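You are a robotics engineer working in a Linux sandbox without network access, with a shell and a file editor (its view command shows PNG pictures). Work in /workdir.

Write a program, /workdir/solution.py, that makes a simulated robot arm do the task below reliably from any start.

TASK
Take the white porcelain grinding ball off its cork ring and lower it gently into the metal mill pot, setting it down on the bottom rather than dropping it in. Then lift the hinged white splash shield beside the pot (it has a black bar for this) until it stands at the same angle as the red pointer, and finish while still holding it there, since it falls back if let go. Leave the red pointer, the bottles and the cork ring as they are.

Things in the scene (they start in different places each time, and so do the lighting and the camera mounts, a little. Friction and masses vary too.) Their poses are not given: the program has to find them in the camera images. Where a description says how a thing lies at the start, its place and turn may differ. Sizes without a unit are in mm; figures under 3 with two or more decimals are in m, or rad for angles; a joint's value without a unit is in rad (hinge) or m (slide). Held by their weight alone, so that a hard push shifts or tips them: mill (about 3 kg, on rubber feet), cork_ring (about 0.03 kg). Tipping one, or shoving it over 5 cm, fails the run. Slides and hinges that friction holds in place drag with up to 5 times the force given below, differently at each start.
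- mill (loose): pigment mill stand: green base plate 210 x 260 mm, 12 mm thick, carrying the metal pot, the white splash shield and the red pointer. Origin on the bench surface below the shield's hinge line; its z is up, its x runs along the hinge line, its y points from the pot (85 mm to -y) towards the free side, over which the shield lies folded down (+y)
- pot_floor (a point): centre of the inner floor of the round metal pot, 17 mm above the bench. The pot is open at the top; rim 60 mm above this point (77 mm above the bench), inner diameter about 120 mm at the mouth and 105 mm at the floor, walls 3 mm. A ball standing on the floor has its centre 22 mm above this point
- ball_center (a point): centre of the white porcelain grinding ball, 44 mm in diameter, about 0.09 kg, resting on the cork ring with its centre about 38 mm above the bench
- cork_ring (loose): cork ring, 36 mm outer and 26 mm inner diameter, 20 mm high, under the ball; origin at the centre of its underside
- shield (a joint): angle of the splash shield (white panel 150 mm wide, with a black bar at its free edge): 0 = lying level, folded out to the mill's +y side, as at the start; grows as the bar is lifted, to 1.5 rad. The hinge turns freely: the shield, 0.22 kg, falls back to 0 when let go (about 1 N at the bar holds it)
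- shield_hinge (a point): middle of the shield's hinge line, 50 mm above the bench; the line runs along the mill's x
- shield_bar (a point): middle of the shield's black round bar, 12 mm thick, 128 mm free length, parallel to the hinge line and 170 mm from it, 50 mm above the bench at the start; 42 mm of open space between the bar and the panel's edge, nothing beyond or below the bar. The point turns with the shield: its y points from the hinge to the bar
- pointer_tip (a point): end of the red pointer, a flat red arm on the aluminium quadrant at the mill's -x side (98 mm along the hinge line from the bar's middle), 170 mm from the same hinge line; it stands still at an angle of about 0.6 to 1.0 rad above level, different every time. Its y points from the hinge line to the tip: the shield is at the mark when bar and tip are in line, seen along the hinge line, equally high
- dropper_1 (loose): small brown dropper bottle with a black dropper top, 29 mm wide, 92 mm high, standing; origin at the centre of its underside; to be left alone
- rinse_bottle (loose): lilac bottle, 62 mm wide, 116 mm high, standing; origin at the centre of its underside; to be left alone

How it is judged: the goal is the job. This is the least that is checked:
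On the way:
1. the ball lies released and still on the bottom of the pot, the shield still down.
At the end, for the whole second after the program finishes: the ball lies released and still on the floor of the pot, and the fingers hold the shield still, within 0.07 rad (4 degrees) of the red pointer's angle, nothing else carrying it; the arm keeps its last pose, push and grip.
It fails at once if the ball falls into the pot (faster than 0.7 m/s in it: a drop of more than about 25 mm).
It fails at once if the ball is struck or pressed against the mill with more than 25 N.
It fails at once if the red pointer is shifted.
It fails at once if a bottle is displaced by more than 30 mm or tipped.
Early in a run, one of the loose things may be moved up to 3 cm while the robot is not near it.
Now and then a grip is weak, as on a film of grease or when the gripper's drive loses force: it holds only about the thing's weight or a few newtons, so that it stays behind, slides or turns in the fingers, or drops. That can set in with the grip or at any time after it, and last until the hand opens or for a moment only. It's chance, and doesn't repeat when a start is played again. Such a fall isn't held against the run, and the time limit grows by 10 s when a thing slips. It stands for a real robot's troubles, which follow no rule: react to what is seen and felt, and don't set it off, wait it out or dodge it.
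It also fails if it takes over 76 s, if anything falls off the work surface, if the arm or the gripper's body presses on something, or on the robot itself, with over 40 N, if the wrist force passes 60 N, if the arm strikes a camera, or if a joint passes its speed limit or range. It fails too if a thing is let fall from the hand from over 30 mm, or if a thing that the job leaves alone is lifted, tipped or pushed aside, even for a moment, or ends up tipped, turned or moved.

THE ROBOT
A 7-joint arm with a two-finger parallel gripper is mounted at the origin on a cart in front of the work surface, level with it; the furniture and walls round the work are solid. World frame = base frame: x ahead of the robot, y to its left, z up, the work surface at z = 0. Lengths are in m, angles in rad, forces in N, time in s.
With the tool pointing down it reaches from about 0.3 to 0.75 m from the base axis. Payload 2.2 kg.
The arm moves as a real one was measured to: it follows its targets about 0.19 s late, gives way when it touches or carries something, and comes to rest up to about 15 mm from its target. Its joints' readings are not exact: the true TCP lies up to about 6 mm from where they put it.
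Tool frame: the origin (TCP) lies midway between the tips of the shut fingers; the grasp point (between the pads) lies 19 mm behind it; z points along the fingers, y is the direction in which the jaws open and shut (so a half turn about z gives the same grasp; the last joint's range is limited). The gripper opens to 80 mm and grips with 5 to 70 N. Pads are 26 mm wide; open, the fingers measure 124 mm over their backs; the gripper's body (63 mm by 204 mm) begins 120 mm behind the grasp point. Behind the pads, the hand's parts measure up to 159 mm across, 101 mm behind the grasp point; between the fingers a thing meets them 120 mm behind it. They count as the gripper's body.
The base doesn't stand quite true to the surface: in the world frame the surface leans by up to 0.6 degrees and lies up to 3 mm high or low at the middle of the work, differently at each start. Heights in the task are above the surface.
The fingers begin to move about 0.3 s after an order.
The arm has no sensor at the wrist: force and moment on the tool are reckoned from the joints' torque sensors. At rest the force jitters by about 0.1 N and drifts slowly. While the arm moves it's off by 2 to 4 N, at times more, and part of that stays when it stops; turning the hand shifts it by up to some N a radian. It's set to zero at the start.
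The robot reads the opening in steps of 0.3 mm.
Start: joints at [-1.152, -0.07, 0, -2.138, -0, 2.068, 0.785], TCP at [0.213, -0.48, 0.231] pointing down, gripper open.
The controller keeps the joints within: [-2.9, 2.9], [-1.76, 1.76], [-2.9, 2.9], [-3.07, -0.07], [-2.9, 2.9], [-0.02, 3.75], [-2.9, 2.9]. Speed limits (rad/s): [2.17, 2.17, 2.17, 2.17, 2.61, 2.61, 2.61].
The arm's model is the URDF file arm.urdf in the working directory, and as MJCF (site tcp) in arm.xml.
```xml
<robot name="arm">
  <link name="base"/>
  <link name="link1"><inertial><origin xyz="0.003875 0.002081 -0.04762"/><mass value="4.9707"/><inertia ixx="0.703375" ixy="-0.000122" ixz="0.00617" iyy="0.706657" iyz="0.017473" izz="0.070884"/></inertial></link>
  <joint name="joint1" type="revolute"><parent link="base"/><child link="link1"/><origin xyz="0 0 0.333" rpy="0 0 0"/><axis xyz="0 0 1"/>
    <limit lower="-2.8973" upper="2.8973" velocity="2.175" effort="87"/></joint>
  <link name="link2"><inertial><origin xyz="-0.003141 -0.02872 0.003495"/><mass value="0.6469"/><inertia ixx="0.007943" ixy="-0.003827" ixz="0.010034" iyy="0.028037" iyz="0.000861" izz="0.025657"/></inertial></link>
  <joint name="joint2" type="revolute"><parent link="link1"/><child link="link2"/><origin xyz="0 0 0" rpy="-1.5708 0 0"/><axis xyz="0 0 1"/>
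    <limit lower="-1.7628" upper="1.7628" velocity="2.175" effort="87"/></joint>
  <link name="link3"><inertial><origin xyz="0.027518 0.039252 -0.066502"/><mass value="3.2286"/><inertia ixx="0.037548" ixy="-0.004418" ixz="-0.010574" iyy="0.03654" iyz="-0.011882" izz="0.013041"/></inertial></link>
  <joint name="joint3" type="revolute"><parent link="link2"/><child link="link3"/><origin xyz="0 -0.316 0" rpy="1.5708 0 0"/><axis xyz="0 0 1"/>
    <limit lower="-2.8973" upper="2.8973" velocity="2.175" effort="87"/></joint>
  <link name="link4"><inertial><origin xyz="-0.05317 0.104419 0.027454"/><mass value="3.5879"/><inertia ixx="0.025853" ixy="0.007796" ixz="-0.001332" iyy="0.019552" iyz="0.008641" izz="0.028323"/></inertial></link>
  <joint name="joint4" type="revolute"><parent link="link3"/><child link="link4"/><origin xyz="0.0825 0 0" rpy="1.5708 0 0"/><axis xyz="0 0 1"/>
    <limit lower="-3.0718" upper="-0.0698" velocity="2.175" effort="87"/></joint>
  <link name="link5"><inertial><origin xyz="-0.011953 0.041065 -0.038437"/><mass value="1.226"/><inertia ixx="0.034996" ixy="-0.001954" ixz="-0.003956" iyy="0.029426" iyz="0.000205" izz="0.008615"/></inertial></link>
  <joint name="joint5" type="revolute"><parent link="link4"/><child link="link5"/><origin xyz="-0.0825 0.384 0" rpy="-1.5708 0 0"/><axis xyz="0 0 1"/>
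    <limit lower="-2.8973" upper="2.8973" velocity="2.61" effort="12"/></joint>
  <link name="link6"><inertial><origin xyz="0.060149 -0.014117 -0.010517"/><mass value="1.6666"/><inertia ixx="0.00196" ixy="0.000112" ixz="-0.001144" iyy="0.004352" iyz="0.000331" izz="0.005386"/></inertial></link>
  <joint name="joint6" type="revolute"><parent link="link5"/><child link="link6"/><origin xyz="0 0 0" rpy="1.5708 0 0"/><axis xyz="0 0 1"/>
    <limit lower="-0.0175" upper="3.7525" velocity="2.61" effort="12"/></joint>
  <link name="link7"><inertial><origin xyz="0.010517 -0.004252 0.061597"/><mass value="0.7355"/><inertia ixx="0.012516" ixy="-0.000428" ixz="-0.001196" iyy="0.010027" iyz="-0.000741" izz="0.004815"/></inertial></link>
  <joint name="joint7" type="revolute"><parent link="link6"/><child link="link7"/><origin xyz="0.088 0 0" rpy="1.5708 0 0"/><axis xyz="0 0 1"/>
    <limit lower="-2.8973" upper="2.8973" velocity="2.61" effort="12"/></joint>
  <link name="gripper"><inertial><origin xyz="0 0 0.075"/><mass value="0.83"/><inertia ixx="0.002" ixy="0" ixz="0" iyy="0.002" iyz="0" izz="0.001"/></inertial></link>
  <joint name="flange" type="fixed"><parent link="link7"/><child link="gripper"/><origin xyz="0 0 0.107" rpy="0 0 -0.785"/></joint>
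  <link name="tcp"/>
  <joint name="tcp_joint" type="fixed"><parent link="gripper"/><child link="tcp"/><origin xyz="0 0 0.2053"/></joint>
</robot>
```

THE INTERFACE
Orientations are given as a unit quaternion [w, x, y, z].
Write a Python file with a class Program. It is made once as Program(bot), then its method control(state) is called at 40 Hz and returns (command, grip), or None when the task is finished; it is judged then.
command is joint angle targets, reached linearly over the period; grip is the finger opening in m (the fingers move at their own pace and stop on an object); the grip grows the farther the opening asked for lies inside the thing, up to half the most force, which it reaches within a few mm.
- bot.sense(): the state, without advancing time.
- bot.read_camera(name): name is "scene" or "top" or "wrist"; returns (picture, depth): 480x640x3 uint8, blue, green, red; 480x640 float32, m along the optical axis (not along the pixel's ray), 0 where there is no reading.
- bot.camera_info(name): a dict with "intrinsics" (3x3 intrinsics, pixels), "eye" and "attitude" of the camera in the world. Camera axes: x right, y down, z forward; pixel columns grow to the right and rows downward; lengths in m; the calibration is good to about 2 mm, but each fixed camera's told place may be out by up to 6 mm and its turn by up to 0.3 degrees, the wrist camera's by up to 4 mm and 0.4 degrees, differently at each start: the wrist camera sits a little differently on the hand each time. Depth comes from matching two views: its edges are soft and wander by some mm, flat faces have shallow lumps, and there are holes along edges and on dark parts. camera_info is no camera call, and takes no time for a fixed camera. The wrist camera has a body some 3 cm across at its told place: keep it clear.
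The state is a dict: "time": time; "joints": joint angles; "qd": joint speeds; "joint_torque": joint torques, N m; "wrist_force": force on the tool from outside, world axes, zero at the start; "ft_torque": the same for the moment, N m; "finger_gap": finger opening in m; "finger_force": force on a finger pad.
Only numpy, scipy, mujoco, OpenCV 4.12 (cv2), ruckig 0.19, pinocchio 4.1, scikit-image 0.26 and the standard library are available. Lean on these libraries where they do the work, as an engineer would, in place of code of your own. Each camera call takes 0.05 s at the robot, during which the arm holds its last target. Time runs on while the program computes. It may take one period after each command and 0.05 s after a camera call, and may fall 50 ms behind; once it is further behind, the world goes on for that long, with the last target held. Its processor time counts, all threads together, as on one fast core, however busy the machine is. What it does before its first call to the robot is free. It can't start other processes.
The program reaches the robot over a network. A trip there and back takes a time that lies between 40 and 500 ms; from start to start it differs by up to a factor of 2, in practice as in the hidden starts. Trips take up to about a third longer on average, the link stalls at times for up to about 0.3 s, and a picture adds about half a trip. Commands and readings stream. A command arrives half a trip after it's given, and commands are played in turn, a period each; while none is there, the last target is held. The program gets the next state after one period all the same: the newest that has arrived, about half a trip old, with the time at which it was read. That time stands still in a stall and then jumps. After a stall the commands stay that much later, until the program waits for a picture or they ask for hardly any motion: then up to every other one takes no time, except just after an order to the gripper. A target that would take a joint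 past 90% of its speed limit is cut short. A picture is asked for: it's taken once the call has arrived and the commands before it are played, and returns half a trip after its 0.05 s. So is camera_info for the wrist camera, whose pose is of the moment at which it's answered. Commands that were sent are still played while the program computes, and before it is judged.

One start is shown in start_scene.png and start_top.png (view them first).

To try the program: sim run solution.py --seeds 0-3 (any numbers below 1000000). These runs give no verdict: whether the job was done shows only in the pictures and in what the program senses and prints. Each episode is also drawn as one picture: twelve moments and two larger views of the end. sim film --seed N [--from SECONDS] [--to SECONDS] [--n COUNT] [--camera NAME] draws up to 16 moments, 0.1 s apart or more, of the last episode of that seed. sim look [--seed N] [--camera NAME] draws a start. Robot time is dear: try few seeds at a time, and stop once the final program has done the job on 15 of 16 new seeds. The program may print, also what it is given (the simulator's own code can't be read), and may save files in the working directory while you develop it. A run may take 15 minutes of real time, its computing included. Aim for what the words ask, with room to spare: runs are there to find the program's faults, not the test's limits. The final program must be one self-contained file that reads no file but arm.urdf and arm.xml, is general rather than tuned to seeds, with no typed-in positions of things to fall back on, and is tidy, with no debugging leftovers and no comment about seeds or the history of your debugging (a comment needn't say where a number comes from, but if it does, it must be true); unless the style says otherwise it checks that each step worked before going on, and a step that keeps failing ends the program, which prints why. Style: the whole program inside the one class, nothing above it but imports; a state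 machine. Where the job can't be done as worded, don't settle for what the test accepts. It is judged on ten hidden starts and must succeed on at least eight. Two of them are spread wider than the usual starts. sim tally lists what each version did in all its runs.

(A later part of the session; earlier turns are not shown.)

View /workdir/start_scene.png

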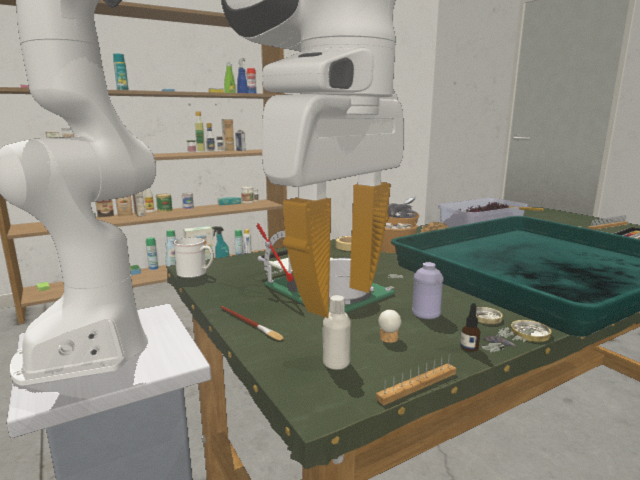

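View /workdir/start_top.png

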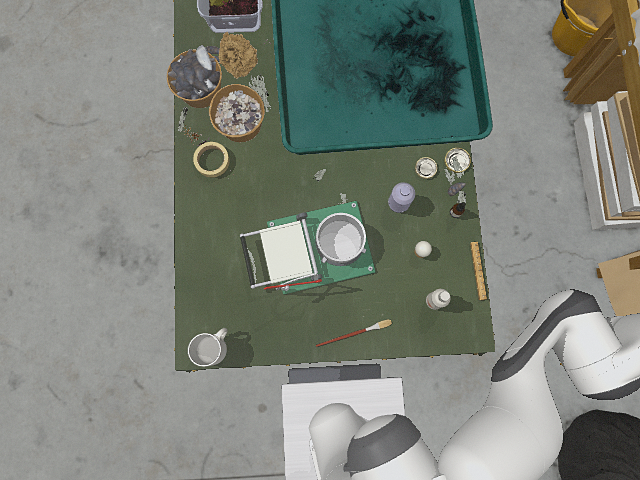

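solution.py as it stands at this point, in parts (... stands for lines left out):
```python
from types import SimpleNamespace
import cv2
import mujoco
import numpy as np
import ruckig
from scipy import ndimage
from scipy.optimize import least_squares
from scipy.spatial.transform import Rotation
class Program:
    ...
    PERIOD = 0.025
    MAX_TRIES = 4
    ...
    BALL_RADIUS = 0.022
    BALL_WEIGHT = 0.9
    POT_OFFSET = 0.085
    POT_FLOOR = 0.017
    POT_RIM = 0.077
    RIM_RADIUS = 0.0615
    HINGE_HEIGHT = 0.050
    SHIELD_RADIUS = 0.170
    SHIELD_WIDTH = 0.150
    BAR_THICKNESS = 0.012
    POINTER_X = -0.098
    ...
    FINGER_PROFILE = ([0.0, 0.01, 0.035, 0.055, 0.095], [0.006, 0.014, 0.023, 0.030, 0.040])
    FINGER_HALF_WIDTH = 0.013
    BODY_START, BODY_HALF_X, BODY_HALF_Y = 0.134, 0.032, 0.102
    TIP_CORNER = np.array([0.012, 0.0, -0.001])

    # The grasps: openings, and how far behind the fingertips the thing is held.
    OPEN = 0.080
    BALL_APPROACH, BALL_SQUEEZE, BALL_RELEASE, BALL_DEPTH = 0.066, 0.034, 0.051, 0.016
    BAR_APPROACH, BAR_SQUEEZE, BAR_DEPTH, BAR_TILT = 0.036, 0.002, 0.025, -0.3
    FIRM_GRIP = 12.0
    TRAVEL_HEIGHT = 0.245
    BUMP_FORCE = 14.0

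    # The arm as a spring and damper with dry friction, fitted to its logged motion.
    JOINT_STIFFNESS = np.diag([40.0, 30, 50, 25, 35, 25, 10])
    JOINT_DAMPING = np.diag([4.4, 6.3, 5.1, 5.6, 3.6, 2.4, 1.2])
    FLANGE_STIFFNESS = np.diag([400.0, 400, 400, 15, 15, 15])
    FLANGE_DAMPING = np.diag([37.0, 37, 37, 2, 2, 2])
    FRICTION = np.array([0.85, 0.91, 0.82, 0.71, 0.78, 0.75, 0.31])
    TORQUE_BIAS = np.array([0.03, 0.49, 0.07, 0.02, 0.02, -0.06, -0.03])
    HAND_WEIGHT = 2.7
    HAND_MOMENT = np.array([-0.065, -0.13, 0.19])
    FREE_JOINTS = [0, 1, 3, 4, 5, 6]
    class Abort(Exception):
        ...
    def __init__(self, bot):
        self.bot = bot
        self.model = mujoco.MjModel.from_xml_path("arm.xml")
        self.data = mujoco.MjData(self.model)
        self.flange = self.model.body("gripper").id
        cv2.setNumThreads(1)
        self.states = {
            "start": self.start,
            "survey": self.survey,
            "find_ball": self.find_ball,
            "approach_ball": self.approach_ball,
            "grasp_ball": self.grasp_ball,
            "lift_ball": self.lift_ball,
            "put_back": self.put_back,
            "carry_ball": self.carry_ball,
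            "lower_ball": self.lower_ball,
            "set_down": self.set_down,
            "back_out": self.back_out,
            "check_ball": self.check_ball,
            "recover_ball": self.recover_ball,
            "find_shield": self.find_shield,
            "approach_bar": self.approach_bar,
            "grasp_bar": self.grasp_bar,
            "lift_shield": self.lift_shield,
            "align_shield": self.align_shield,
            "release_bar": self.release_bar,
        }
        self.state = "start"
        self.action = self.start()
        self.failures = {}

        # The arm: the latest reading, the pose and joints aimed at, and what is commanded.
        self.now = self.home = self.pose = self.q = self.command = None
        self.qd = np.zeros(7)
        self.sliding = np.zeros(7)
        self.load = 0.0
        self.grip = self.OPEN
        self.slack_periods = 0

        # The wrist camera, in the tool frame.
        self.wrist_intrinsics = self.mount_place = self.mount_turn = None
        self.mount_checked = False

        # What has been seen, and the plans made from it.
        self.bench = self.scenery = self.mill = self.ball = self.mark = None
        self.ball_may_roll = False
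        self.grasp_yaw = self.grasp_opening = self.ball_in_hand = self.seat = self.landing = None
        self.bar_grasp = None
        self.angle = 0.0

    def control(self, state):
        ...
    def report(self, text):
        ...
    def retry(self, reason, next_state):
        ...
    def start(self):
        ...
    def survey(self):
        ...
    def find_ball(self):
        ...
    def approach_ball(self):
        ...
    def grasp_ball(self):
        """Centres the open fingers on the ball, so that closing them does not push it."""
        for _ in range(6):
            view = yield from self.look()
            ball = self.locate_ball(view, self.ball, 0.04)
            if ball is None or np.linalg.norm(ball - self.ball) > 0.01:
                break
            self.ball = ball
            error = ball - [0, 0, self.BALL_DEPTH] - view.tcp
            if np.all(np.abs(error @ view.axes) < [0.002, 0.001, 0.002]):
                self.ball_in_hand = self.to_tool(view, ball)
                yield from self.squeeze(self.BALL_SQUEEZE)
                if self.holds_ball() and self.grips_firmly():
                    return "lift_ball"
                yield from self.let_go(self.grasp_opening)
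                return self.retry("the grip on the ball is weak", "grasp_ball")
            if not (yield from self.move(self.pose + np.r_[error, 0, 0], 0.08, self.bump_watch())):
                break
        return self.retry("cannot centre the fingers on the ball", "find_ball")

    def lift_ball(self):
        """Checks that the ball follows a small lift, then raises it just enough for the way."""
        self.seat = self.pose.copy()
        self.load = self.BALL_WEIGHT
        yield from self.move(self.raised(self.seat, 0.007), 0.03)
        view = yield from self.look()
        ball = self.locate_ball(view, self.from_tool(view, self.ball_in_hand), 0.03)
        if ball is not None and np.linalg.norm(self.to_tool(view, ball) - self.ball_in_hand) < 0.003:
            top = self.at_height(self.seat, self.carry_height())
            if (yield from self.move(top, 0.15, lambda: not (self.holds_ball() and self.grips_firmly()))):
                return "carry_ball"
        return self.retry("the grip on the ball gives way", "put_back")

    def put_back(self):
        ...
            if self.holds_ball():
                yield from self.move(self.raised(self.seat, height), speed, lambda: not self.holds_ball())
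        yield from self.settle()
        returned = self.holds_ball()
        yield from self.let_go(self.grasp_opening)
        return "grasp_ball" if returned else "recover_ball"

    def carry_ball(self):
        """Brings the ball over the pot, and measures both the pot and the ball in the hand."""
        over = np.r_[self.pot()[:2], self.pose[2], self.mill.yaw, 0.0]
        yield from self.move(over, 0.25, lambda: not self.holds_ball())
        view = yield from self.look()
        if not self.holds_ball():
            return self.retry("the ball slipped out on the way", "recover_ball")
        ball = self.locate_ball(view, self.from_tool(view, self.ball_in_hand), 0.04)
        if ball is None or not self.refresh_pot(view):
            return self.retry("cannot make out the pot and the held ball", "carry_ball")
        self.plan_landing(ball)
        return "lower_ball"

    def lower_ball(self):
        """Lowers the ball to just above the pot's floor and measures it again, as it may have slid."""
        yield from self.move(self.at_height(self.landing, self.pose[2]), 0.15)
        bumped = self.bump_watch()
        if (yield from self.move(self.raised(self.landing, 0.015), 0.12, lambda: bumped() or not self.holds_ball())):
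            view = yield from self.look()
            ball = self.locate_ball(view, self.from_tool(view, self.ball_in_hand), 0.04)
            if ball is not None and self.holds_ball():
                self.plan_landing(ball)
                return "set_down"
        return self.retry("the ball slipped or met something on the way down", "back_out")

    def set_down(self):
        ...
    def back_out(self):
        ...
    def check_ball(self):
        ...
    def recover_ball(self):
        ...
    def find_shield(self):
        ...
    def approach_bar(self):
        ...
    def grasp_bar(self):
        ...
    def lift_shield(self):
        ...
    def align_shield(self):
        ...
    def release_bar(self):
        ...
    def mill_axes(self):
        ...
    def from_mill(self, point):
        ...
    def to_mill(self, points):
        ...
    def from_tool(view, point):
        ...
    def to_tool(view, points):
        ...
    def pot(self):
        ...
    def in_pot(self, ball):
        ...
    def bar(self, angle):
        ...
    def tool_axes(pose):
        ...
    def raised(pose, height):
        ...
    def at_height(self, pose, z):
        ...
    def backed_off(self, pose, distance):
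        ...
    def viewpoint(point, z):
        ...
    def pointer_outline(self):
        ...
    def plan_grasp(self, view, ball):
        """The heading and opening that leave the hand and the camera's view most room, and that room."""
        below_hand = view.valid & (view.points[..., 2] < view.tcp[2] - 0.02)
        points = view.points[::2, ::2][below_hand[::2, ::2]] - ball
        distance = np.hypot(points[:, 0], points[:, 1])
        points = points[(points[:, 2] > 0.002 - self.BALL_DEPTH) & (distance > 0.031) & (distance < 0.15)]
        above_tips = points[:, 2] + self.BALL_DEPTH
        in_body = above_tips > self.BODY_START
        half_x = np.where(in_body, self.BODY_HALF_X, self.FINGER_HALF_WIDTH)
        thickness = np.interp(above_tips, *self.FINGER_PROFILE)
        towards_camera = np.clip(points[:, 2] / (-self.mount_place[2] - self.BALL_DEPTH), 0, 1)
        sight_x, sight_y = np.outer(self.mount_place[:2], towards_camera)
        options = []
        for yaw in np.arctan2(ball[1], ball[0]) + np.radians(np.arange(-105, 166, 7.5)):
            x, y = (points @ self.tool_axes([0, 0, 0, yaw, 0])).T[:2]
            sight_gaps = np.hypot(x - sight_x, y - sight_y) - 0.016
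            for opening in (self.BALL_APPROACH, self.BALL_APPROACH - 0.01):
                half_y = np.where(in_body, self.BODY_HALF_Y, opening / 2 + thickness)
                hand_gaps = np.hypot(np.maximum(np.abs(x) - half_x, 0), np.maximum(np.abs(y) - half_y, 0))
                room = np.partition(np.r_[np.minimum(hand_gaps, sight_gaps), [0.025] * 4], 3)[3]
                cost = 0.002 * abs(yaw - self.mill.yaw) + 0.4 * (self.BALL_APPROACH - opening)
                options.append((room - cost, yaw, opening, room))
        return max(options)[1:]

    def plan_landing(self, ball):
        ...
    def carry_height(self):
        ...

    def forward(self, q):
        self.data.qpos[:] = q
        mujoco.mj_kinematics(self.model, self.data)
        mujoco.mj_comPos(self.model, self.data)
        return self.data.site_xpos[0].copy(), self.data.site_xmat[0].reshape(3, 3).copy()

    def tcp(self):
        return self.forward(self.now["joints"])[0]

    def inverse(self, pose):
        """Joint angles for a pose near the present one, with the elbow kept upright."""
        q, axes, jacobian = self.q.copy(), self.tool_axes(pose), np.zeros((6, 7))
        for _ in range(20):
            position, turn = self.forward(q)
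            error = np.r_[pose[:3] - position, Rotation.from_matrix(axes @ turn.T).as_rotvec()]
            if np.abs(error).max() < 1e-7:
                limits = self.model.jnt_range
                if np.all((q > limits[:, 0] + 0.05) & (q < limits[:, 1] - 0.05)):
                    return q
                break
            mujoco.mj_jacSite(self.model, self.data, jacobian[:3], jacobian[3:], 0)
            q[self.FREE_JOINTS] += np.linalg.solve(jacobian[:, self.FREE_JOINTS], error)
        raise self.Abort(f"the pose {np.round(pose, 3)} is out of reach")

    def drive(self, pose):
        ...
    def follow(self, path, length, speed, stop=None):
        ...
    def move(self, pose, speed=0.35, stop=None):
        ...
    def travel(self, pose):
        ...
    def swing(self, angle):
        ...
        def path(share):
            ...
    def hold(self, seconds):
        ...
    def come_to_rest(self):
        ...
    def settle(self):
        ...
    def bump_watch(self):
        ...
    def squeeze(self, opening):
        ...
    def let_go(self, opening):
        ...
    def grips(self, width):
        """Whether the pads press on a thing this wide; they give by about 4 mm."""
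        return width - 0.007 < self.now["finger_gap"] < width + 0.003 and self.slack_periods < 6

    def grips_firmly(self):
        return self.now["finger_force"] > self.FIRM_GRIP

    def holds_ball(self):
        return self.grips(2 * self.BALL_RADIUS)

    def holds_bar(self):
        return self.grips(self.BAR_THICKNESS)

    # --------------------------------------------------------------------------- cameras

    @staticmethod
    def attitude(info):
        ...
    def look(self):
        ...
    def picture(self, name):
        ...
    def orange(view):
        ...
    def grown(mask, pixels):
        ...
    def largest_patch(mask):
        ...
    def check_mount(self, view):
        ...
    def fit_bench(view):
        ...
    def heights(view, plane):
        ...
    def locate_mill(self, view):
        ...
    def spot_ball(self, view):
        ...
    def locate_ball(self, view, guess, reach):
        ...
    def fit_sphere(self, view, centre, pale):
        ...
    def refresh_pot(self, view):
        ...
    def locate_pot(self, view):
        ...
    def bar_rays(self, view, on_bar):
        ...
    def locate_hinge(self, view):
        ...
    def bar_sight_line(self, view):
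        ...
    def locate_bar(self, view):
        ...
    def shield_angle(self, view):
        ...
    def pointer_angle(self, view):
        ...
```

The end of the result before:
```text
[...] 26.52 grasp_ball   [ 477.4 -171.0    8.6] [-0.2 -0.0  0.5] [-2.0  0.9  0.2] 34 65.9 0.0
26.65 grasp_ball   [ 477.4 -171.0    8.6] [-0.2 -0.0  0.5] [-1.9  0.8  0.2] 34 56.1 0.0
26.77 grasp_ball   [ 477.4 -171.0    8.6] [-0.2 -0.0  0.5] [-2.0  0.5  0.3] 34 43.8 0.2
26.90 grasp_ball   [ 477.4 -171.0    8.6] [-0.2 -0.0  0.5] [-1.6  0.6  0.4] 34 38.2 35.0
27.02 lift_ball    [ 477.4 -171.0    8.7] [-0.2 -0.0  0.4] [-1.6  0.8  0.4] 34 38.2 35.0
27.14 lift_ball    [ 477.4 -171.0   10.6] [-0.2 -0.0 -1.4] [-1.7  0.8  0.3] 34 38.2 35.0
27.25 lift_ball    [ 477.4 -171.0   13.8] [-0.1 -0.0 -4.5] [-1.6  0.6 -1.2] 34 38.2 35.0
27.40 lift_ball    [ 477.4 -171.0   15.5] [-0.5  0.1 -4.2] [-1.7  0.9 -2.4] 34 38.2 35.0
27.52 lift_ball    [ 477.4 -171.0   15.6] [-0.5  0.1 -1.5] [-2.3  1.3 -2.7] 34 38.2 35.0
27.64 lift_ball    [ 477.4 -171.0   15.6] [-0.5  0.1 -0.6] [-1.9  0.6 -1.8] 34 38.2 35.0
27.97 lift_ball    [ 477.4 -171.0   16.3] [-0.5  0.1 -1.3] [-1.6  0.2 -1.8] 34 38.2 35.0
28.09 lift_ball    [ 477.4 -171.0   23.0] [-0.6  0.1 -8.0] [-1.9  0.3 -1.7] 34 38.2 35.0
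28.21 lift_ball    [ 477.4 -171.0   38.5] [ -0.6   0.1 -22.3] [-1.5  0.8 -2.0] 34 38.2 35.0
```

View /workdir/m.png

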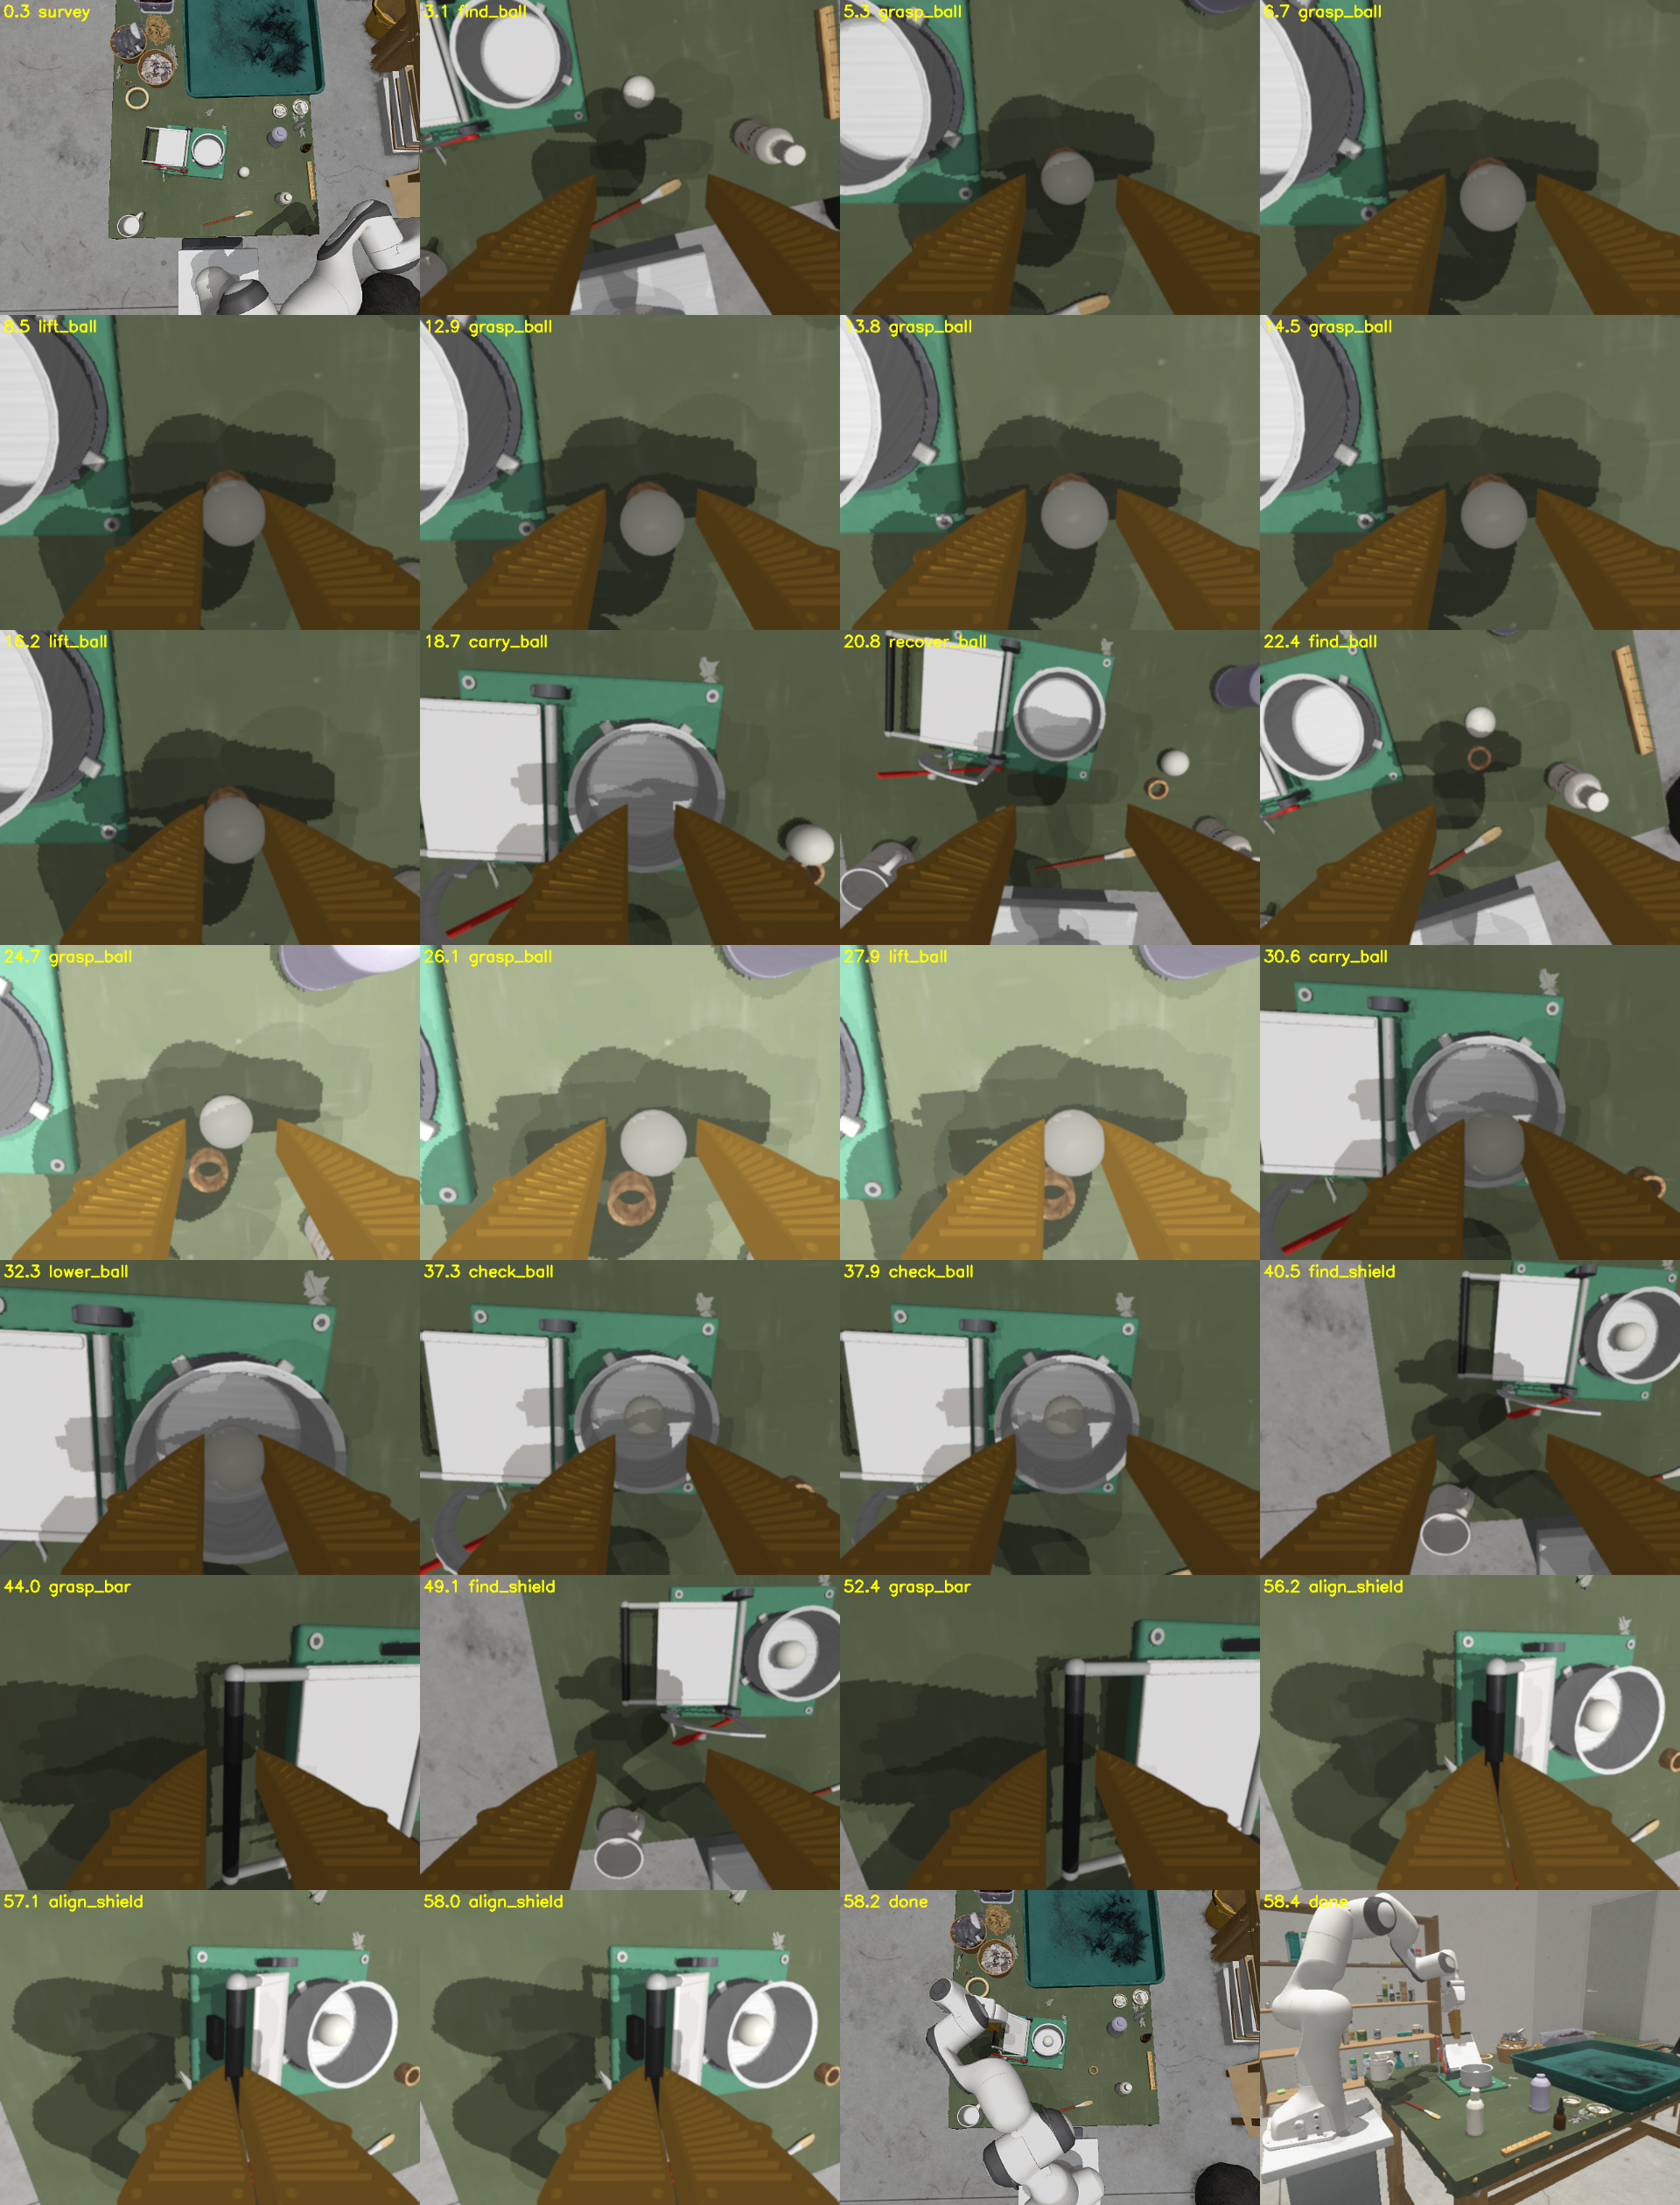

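```bash
cd /workdir; python3 - <<'E'
s=open('solution.py').read()
def between(a,b,new):
    global s
    i=s.index(a); j=s.index(b,i); s=s[:i]+new+s[j:]
def rep(a,b):
    global s
    assert s.count(a)==1,(a,s.count(a)); s=s.replace(a,b)
between("    def lift_ball(self):","    def carry_ball(",'''    def test_lift(self):
        """Checks that the ball follows a small lift; if not, seats it again for a fresh grip."""
        seat = self.pose
        self.load = self.BALL_WEIGHT
        yield from self.move(self.raised(seat, 0.006), 0.03)
        view = yield from self.look()
        ball = self.locate_ball(view, self.from_tool(view, self.ball_in_hand), 0.03)
        followed = ball is not None and np.linalg.norm(self.to_tool(view, ball) - self.ball_in_hand) < 0.003
        if followed and self.holds_ball() and self.grips_firmly():
            return "lift_ball"
        if ball is not None:
            yield from self.move(self.raised(self.pose, -np.clip(ball[2] - self.ball[2], 0, 0.006)), 0.03)
        yield from self.let_go(self.grasp_opening)
        return self.retry("the grip on the ball gives way", "grasp_ball")

    def lift_ball(self):
        """Raises the ball just enough for the way to the pot."""
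        if (yield from self.move(self.at_height(self.pose, self.carry_height()), 0.15, self.ball_lost)):
            return "carry_ball"
        return self.retry("the ball slipped out on the way up", "recover_ball")

''')
rep('''                if self.holds_ball() and self.grips_firmly():
                    return "lift_ball"''','''                if self.holds_ball() and self.grips_firmly():
                    return "test_lift"''')
rep('''            "lift_ball": self.lift_ball,
            "put_back": self.put_back,
''','''            "test_lift": self.test_lift,
            "lift_ball": self.lift_ball,
''')
rep("self.seat = ","")
rep("0.25, lambda: not self.holds_ball())","0.25, self.ball_lost)")
rep("lambda: bumped() or not self.holds_ball())","lambda: bumped() or self.ball_lost())")
rep('''    def holds_bar(self):''','''    def ball_lost(self):
        return not self.holds_ball()

    def holds_bar(self):''')
rep("0.066, 0.034, 0.051","0.066, 0.030, 0.051"); rep("0.036, 0.002, 0.025","0.036, 0.0, 0.025")
rep("they give by about 4 mm","they give by some mm"); rep("width - 0.007 <","width - 0.009 <")
rep("[0.025] * 4","[0.02] * 4")
open('solution.py','w').write(s)
E
sed -n 1,420p solution.py
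```

```text
from types import SimpleNamespace

import cv2
import mujoco
import numpy as np
import ruckig
from scipy import ndimage
from scipy.optimize import least_squares
from scipy.spatial.transform import Rotation


class Program:
    """Sets the grinding ball down in the mill pot, then holds the shield at the pointer.

    A state machine. Every state is a generator: it yields once per control period and
    returns the name of the next state. A hand pose is [x, y, z, yaw, tilt]: the TCP, the
    heading of the tool's x axis, and the lean about that axis away from straight down.
    """

    PERIOD = 0.025
    MAX_TRIES = 4

    # The things, in m.
    BALL_RADIUS = 0.022
    BALL_WEIGHT = 0.9
    POT_OFFSET = 0.085
    POT_FLOOR = 0.017
    POT_RIM = 0.077
    RIM_RADIUS = 0.0615
    HINGE_HEIGHT = 0.050
    SHIELD_RADIUS = 0.170
    SHIELD_WIDTH = 0.150
    BAR_THICKNESS = 0.012
    POINTER_X = -0.098

    # The hand: a finger's thickness by distance from its tip; where the body begins
    # behind the tips and its half sizes; the fingertips' corner that faces the camera.
    FINGER_PROFILE = ([0.0, 0.01, 0.035, 0.055, 0.095], [0.006, 0.014, 0.023, 0.030, 0.040])
    FINGER_HALF_WIDTH = 0.013
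    BODY_START, BODY_HALF_X, BODY_HALF_Y = 0.134, 0.032, 0.102
    TIP_CORNER = np.array([0.012, 0.0, -0.001])

    # The grasps: openings, and how far behind the fingertips the thing is held.
    OPEN = 0.080
    BALL_APPROACH, BALL_SQUEEZE, BALL_RELEASE, BALL_DEPTH = 0.066, 0.030, 0.051, 0.016
    BAR_APPROACH, BAR_SQUEEZE, BAR_DEPTH, BAR_TILT = 0.036, 0.0, 0.025, -0.3
    FIRM_GRIP = 12.0
    TRAVEL_HEIGHT = 0.245
    BUMP_FORCE = 14.0

    # The arm as a spring and damper with dry friction, fitted to its logged motion.
    JOINT_STIFFNESS = np.diag([40.0, 30, 50, 25, 35, 25, 10])
    JOINT_DAMPING = np.diag([4.4, 6.3, 5.1, 5.6, 3.6, 2.4, 1.2])
    FLANGE_STIFFNESS = np.diag([400.0, 400, 400, 15, 15, 15])
    FLANGE_DAMPING = np.diag([37.0, 37, 37, 2, 2, 2])
    FRICTION = np.array([0.85, 0.91, 0.82, 0.71, 0.78, 0.75, 0.31])
    TORQUE_BIAS = np.array([0.03, 0.49, 0.07, 0.02, 0.02, -0.06, -0.03])
    HAND_WEIGHT = 2.7
    HAND_MOMENT = np.array([-0.065, -0.13, 0.19])
    FREE_JOINTS = [0, 1, 3, 4, 5, 6]

    class Abort(Exception):
        """The job cannot go on; the message says why."""

    def __init__(self, bot):
        self.bot = bot
        self.model = mujoco.MjModel.from_xml_path("arm.xml")
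        self.data = mujoco.MjData(self.model)
        self.flange = self.model.body("gripper").id
        cv2.setNumThreads(1)
        self.states = {
            "start": self.start,
            "survey": self.survey,
            "find_ball": self.find_ball,
            "approach_ball": self.approach_ball,
            "grasp_ball": self.grasp_ball,
            "test_lift": self.test_lift,
            "lift_ball": self.lift_ball,
            "carry_ball": self.carry_ball,
            "lower_ball": self.lower_ball,
            "set_down": self.set_down,
            "back_out": self.back_out,
            "check_ball": self.check_ball,
            "recover_ball": self.recover_ball,
            "find_shield": self.find_shield,
            "approach_bar": self.approach_bar,
            "grasp_bar": self.grasp_bar,
            "lift_shield": self.lift_shield,
            "align_shield": self.align_shield,
            "release_bar": self.release_bar,
        }
        self.state = "start"
        self.action = self.start()
        self.failures = {}

        # The arm: the latest reading, the pose and joints aimed at, and what is commanded.
        self.now = self.home = self.pose = self.q = self.command = None
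        self.qd = np.zeros(7)
        self.sliding = np.zeros(7)
        self.load = 0.0
        self.grip = self.OPEN
        self.slack_periods = 0

        # The wrist camera, in the tool frame.
        self.wrist_intrinsics = self.mount_place = self.mount_turn = None
        self.mount_checked = False

        # What has been seen, and the plans made from it.
        self.bench = self.scenery = self.mill = self.ball = self.mark = None
        self.ball_may_roll = False
        self.grasp_yaw = self.grasp_opening = self.ball_in_hand = self.landing = None
        self.bar_grasp = None
        self.angle = 0.0

    def control(self, state):
        self.now = state
        self.slack_periods = 0 if state["finger_force"] > 0.05 else self.slack_periods + 1
        while self.state != "done":
            try:
                next(self.action)
                return self.command, self.grip
            except StopIteration as finished:
                self.state = finished.value
                if self.state != "done":
                    self.action = self.states[self.state]()
            except self.Abort as reason:
                self.report(f"giving up: {reason}")
                self.state = "done"
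        return None

    def report(self, text):
        print(f"{self.now['time']:5.1f} s  {self.state}: {text}")

    def retry(self, reason, next_state):
        """Counts a failure of the present state and names the state to try next."""
        self.failures[self.state] = self.failures.get(self.state, 0) + 1
        if self.failures[self.state] >= self.MAX_TRIES:
            raise self.Abort(f"{reason} ({self.MAX_TRIES} failures)")
        self.report(reason)
        return next_state

    # ------------------------------------------------------------------ states: the ball

    def start(self):
        """Takes over the arm where it stands and reads the wrist camera's mount."""
        info = self.bot.camera_info("wrist")
        self.now = self.bot.sense()
        self.q = np.array(self.now["joints"], float)
        position, axes = self.forward(self.q)
        self.pose = np.r_[position, np.arctan2(axes[1, 0], axes[0, 0]), 0.0]
        self.home = self.pose.copy()
        self.wrist_intrinsics = np.array(info["intrinsics"])
        self.mount_place = axes.T @ (np.array(info["eye"]) - position)
        self.mount_turn = axes.T @ self.attitude(info)
        yield from self.hold(self.PERIOD)
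        return "survey"

    def survey(self):
        """Finds the mill and the ball roughly from above, with the arm out of the way."""
        if np.linalg.norm(self.pose[:3] - self.home[:3]) > 0.01:
            yield from self.travel(self.home)
        view = self.picture("top")
        self.bench = self.fit_bench(view)
        self.mill = self.locate_mill(view)
        self.ball = None if self.mill is None else self.spot_ball(view)
        if self.ball is None:
            yield from self.hold(0.5)
            missing = "mill" if self.mill is None else "ball"
            return self.retry(f"the top camera shows no {missing}", "survey")
        self.scenery = view.points[view.valid]
        return "find_ball"

    def find_ball(self):
        """Measures the resting ball from above and picks a turn of the hand that touches nothing."""
        for _ in range(5):
            yield from self.travel(self.viewpoint(self.ball, self.TRAVEL_HEIGHT))
            view = yield from self.look()
            self.refresh_pot(view)
            ball = self.locate_ball(view, self.ball, 0.12)
            if ball is None:
                return self.retry("the ball is not where it was seen", "recover_ball")
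            shift = np.linalg.norm((ball - self.ball)[:2])
            self.ball = ball
            if self.in_pot(ball):
                return "check_ball"
            if shift < (0.004 if self.ball_may_roll else 0.025):
                break
            yield from self.hold(0.4 if self.ball_may_roll else 0.0)
        else:
            return self.retry("the ball keeps moving", "find_ball")
        self.grasp_yaw, self.grasp_opening, room = self.plan_grasp(view, ball)
        if room < 0.002:
            return self.retry("no room for the fingers round the ball", "find_ball")
        self.report(f"ball at {np.round(ball, 3)}, {room * 1000:.0f} mm of room")
        return "approach_ball"

    def approach_ball(self):
        """Brings the open fingertips to just above the ball."""
        self.grip = self.grasp_opening
        pose = np.r_[self.ball + [0, 0, self.BALL_RADIUS + 0.008], self.grasp_yaw, 0.0]
        yield from self.move(self.at_height(pose, self.TRAVEL_HEIGHT - 0.02))
        if (yield from self.move(pose, 0.25, self.bump_watch())):
            return "grasp_ball"
        return self.retry("the hand met something on the way down", "find_ball")

    def grasp_ball(self):
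        """Centres the open fingers on the ball, so that closing them does not push it."""
        for _ in range(6):
            view = yield from self.look()
            ball = self.locate_ball(view, self.ball, 0.04)
            if ball is None or np.linalg.norm(ball - self.ball) > 0.01:
                break
            self.ball = ball
            error = ball - [0, 0, self.BALL_DEPTH] - view.tcp
            if np.all(np.abs(error @ view.axes) < [0.002, 0.001, 0.002]):
                self.ball_in_hand = self.to_tool(view, ball)
                yield from self.squeeze(self.BALL_SQUEEZE)
                if self.holds_ball() and self.grips_firmly():
                    return "test_lift"
                yield from self.let_go(self.grasp_opening)
                return self.retry("the grip on the ball is weak", "grasp_ball")
            if not (yield from self.move(self.pose + np.r_[error, 0, 0], 0.08, self.bump_watch())):
                break
        return self.retry("cannot centre the fingers on the ball", "find_ball")

    def test_lift(self):
        """Checks that the ball follows a small lift; if not, seats it again for a fresh grip."""
        seat = self.pose
        self.load = self.BALL_WEIGHT
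        yield from self.move(self.raised(seat, 0.006), 0.03)
        view = yield from self.look()
        ball = self.locate_ball(view, self.from_tool(view, self.ball_in_hand), 0.03)
        followed = ball is not None and np.linalg.norm(self.to_tool(view, ball) - self.ball_in_hand) < 0.003
        if followed and self.holds_ball() and self.grips_firmly():
            return "lift_ball"
        if ball is not None:
            yield from self.move(self.raised(self.pose, -np.clip(ball[2] - self.ball[2], 0, 0.006)), 0.03)
        yield from self.let_go(self.grasp_opening)
        return self.retry("the grip on the ball gives way", "grasp_ball")

    def lift_ball(self):
        """Raises the ball just enough for the way to the pot."""
        if (yield from self.move(self.at_height(self.pose, self.carry_height()), 0.15, self.ball_lost)):
            return "carry_ball"
        return self.retry("the ball slipped out on the way up", "recover_ball")

    def carry_ball(self):
        """Brings the ball over the pot, and measures both the pot and the ball in the hand."""
        over = np.r_[self.pot()[:2], self.pose[2], self.mill.yaw, 0.0]
        yield from self.move(over, 0.25, self.ball_lost)
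        view = yield from self.look()
        if not self.holds_ball():
            return self.retry("the ball slipped out on the way", "recover_ball")
        ball = self.locate_ball(view, self.from_tool(view, self.ball_in_hand), 0.04)
        if ball is None or not self.refresh_pot(view):
            return self.retry("cannot make out the pot and the held ball", "carry_ball")
        self.plan_landing(ball)
        return "lower_ball"

    def lower_ball(self):
        """Lowers the ball to just above the pot's floor and measures it again, as it may have slid."""
        yield from self.move(self.at_height(self.landing, self.pose[2]), 0.15)
        bumped = self.bump_watch()
        if (yield from self.move(self.raised(self.landing, 0.015), 0.12, lambda: bumped() or self.ball_lost())):
            view = yield from self.look()
            ball = self.locate_ball(view, self.from_tool(view, self.ball_in_hand), 0.04)
            if ball is not None and self.holds_ball():
                self.plan_landing(ball)
                return "set_down"
        return self.retry("the ball slipped or met something on the way down", "back_out")

    def set_down(self):
        """Creeps down until the pot's floor stops the arm, and only then lets go."""
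        free_lag = self.tcp()[2] - self.pose[2]
        for depth in (0.006, 0.010):
            yield from self.move(self.raised(self.landing, -depth), 0.016, self.bump_watch())
            yield from self.settle()
            held_back = self.tcp()[2] - self.pose[2] - free_lag
            if not self.holds_ball() or self.pose[2] + held_back > self.landing[2] + 0.005:
                break
            if held_back > 0.003:
                self.load = 0.0
                yield from self.move(self.raised(self.pose, held_back - 0.001), 0.03)
                yield from self.let_go(self.BALL_RELEASE)
                self.report(f"released on the floor, which held the arm back {held_back * 1000:.1f} mm")
                yield from self.move(self.raised(self.pose, 0.04), 0.08)
                return "check_ball"
        return self.retry("the held ball did not meet the pot's floor", "back_out")

    def back_out(self):
        """Leaves the pot after a failed try, with the ball or without it."""
        yield from self.move(self.at_height(self.pose, self.carry_height()), 0.1)
        return "carry_ball" if self.holds_ball() else "recover_ball"

    def check_ball(self):
        """Waits until the ball is seen lying still on the pot's floor."""
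        yield from self.move(self.at_height(self.pose, max(self.pose[2], 0.13)), 0.25)
        self.grip = self.OPEN
        yield from self.move(np.r_[self.pot()[:2], self.pose[2:]])
        seen = None
        for _ in range(10):
            view = yield from self.look()
            ball = self.locate_ball(view, self.pot() + [0, 0, self.BALL_RADIUS], 0.07)
            if ball is None or not self.in_pot(ball):
                return self.retry("the ball is not in the pot", "recover_ball")
            if seen is not None and np.linalg.norm(ball - seen) < 0.001:
                self.report("the ball lies still in the pot")
                return "find_shield"
            seen = ball
            yield from self.hold(0.3)
        return self.retry("the ball keeps rolling in the pot", "check_ball")

    def recover_ball(self):
        """Looks for a lost ball, first round the hand and then over the whole bench."""
        self.load = 0.0
        self.ball_may_roll = True
        for spot in (self.pose[:3].copy(), self.pot()):
            yield from self.travel(self.viewpoint(spot, 0.30))
            view = yield from self.look()
            ball = self.locate_ball(view, np.r_[spot[:2], 0.04], 0.4)
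            if ball is not None:
                self.ball = ball
                return "find_ball"
        return self.retry("the lost ball is not near the hand", "survey")

    # ---------------------------------------------------------------- states: the shield

    def find_shield(self):
        """Measures the bar, and from it the hinge line and the pointer's angle."""
        side = 0.015 * self.failures.get("find_shield", 0)
        spot = self.from_mill([-0.08, 0.15 - side, 0.29 + side])
        yield from self.travel(np.r_[spot, self.mill.yaw, 0.0])
        view = yield from self.look()
        mill = self.locate_hinge(view)
        if mill is None:
            return self.retry("cannot make out the shield's bar", "find_shield")
        self.mill = mill
        self.mark = self.pointer_angle(view)
        if self.mark is None:
            return self.retry("cannot make out the red pointer", "find_shield")
        self.report(f"the pointer stands at {self.mark:.3f} rad")
        return "approach_bar"

    def approach_bar(self):
        """Puts a finger on either side of the bar's middle, the hand leaning away from the panel."""
        self.grip = self.BAR_APPROACH
        self.angle = 0.0
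        pose = self.backed_off(np.r_[self.bar(0.0), self.mill.yaw, self.BAR_TILT], -self.BAR_DEPTH)
        yield from self.move(self.backed_off(pose, 0.23))
        yield from self.move(self.backed_off(pose, 0.05), 0.25)
        if (yield from self.move(pose, 0.1, self.bump_watch())):
            return "grasp_bar"
        return self.retry("the hand met something beside the bar", "release_bar")

    def grasp_bar(self):
        """Centres the fingers on the bar and closes them."""
        for _ in range(4):
            view = yield from self.look()
            bar = self.locate_bar(view)
            if bar is None:
                break
            error = bar - self.from_tool(view, [0, 0, -self.BAR_DEPTH])
            if np.all(np.abs(error @ view.axes)[1:] < [0.002, 0.004]):
                yield from self.squeeze(self.BAR_SQUEEZE)
                if self.holds_bar() and self.grips_firmly():
                    self.bar_grasp = self.pose.copy()
                    return "lift_shield"
                yield from self.let_go(self.BAR_APPROACH)
                return self.retry("the grip on the bar is weak", "grasp_bar")
            yield from self.move(self.pose + np.r_[error, 0, 0], 0.05)
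        return self.retry("cannot centre the fingers on the bar", "release_bar")

    def lift_shield(self):
        """Swings the bar up to the pointer's angle."""
        if (yield from self.swing(self.mark)):
            return "align_shield"
        return self.retry("the bar slipped or jammed on the way up", "release_bar")

    def align_shield(self):
        """Corrects the shield's angle by sight until it stays at the mark."""
        steady = 0
        for _ in range(8):
            view = yield from self.look()
            angle = self.shield_angle(view)
            if angle is None or not (self.holds_bar() and self.grips_firmly()):
                break
            depth = (view.tcp - self.bar(angle)) @ view.axes[:, 2]
            if depth < 0.007:
                break
            if abs(self.mark - angle) > 0.012:
                steady = 0
                if not (yield from self.swing(self.angle + self.mark - angle)):
                    break
            elif steady:
                self.report(f"holding the shield at {angle:.3f} rad, the bar {depth * 1000:.0f} mm deep")
                return "done"
            else:
                steady += 1
                yield from self.hold(0.5)
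        return self.retry("the shield is not held firmly at the mark", "release_bar")

    def release_bar(self):
        """Lays the shield down for a fresh grip if it is still held; otherwise backs away."""
        laid_down = False
        if self.holds_bar():
            laid_down = yield from self.swing(0.0)
            yield from self.settle()
        yield from self.let_go(self.BAR_APPROACH)
        if laid_down:
            return "grasp_bar"
        yield from self.move(self.backed_off(self.pose, 0.05), 0.15)
        return "find_shield"

    # -------------------------------------------------------------------------- geometry

    def mill_axes(self):
        return Rotation.from_euler("z", self.mill.yaw).as_matrix()

    def from_mill(self, point):
        return self.mill.origin + self.mill_axes() @ point
```

```bash
cd /workdir; python3 - <<'E'
s=open('solution.py').read()
def between(a,b,new):
    global s
    i=s.index(a); j=s.index(b,i); s=s[:i]+new+s[j:]
def rep(a,b):
    global s
    assert s.count(a)==1,(a,s.count(a)); s=s.replace(a,b)
rep("# The things, in m.","# The things, in m and N.")
rep("        seat = self.pose\n",""); rep("self.raised(seat, 0.006)","self.raised(self.pose, 0.006)")
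rep("0.015), 0.12, lambda","0.015), 0.09, lambda")
between("    def set_down(self):","    def back_out(",'''    def set_down(self):
        """Creeps down until the ball is seen to be stopped by the pot's floor, and only then lets go."""
        standing = self.pot() + [0, 0, self.BALL_RADIUS]
        for depth in (0.006, 0.010):
            yield from self.move(self.raised(self.landing, -depth), 0.016, self.bump_watch())
            view = yield from self.look()
            ball = self.locate_ball(view, standing, 0.06)
            if ball is None or ball[2] > standing[2] + 0.005:
                break
            stopped_short = ball[2] - (standing[2] - depth)
            if stopped_short > 0.003:
                self.load = 0.0
                yield from self.move(self.at_height(self.pose, view.tcp[2] - 0.0015), 0.03)
                yield from self.let_go(self.BALL_RELEASE)
                self.report(f"released on the floor, which stopped the ball {stopped_short * 1000:.1f} mm short")
                yield from self.move(self.raised(self.pose, 0.04), 0.08)
                return "check_ball"
        return self.retry("the ball did not meet the pot's floor", "back_out")

''')
rep('''        self.plan_landing(ball)
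        return "lower_ball"''','''        if not self.grips_firmly():
            self.report("the grip has weakened; the pot is the nearest safe place")
        self.plan_landing(ball)
        return "lower_ball"''')
between("    def tcp(self):","    def inverse(","")
open('solution.py','w').write(s)
E
grep -n "self.tcp()\|settle" solution.py; awk 'length>120' solution.py; sim run solution.py --seeds 100-105
```

```text
409:            yield from self.settle()
608:    def settle(self):
seed 100: ran (32.16 s, 0.34 s of it while the program computed)
  peaks (forces smoothed over 0.04 s; joint_speed as a share of its limit): {'wrist_N': 7.37, 'joint_speed': 0.67}
  printed:
      3.1 s  find_ball: ball at [ 0.609 -0.168  0.039], 20 mm of room
     15.8 s  set_down: released on the floor, which stopped the ball 5.3 mm short
     19.3 s  check_ball: the ball lies still in the pot
     21.8 s  find_shield: the pointer stands at 0.923 rad
     30.8 s  align_shield: holding the shield at 0.922 rad, the bar 21 mm deep
seed 101: ran (31.83 s, 0.34 s of it while the program computed)
  peaks (forces smoothed over 0.04 s; joint_speed as a share of its limit): {'wrist_N': 4.78, 'joint_speed': 0.6}
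  printed:
      3.0 s  find_ball: ball at [ 0.407 -0.127  0.038], 20 mm of room
     16.2 s  set_down: released on the floor, which stopped the ball 5.1 mm short
     19.0 s  check_ball: the ball lies still in the pot
     21.5 s  find_shield: the pointer stands at 0.863 rad
     30.5 s  align_shield: holding the shield at 0.870 rad, the bar 21 mm deep
seed 102: ran (32.32 s, 0.34 s of it while the program computed)
  peaks (forces smoothed over 0.04 s; joint_speed as a share of its limit): {'wrist_N': 3.74, 'joint_speed': 0.62}
  printed:
      2.7 s  find_ball: ball at [ 0.392 -0.194  0.041], 20 mm of room
     16.4 s  set_down: released on the floor, which stopped the ball 4.7 mm short
     19.2 s  check_ball: the ball lies still in the pot
     21.7 s  find_shield: the pointer stands at 0.842 rad
     31.0 s  align_shield: holding the shield at 0.840 rad, the bar 21 mm deep
seed 103: ran (33.32 s, 0.33 s of it while the program computed)
  peaks (forces smoothed over 0.04 s; joint_speed as a share of its limit): {'wrist_N': 3.47, 'joint_speed': 0.61}
  printed:
      2.8 s  find_ball: ball at [ 0.453 -0.294  0.036], 20 mm of room
     16.5 s  set_down: released on the floor, which stopped the ball 5.2 mm short
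     19.5 s  check_ball: the ball lies still in the pot
     22.1 s  find_shield: the pointer stands at 0.972 rad
     32.0 s  align_shield: holding the shield at 0.974 rad, the bar 20 mm deep
seed 104: ran (31.73 s, 0.27 s of it while the program computed)
  peaks (forces smoothed over 0.04 s; joint_speed as a share of its limit): {'wrist_N': 10.61, 'joint_speed': 0.67}
  printed:
      3.1 s  find_ball: ball at [ 0.553 -0.137  0.037], 20 mm of room
     15.8 s  set_down: released on the floor, which stopped the ball 5.8 mm short
     18.7 s  check_ball: the ball lies still in the pot
     21.2 s  find_shield: the pointer stands at 0.939 rad
     30.4 s  align_shield: holding the shield at 0.938 rad, the bar 22 mm deep
seed 105: ran (33.36 s, 0.26 s of it while the program computed)
  peaks (forces smoothed over 0.04 s; joint_speed as a share of its limit): {'wrist_N': 4.51, 'joint_speed': 0.62}
  printed:
      2.6 s  find_ball: ball at [ 0.447 -0.31   0.045], 20 mm of room
     16.6 s  set_down: released on the floor, which stopped the ball 4.9 mm short
     19.5 s  check_ball: the ball lies still in the pot
     22.2 s  find_shield: the pointer stands at 0.840 rad
     32.0 s  align_shield: holding the shield at 0.840 rad, the bar 22 mm deep
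seed 100 drawn, picture: /workdir/pics/film_19_100.png
seed 101 drawn, picture: /workdir/pics/film_19_101.png
seed 102 drawn, picture: /workdir/pics/film_19_102.png
seed 103 drawn, picture: /workdir/pics/film_19_103.png
seed 104 drawn, picture: /workdir/pics/film_19_104.png
seed 105 drawn, picture: /workdir/pics/film_19_105.png
6 run
```

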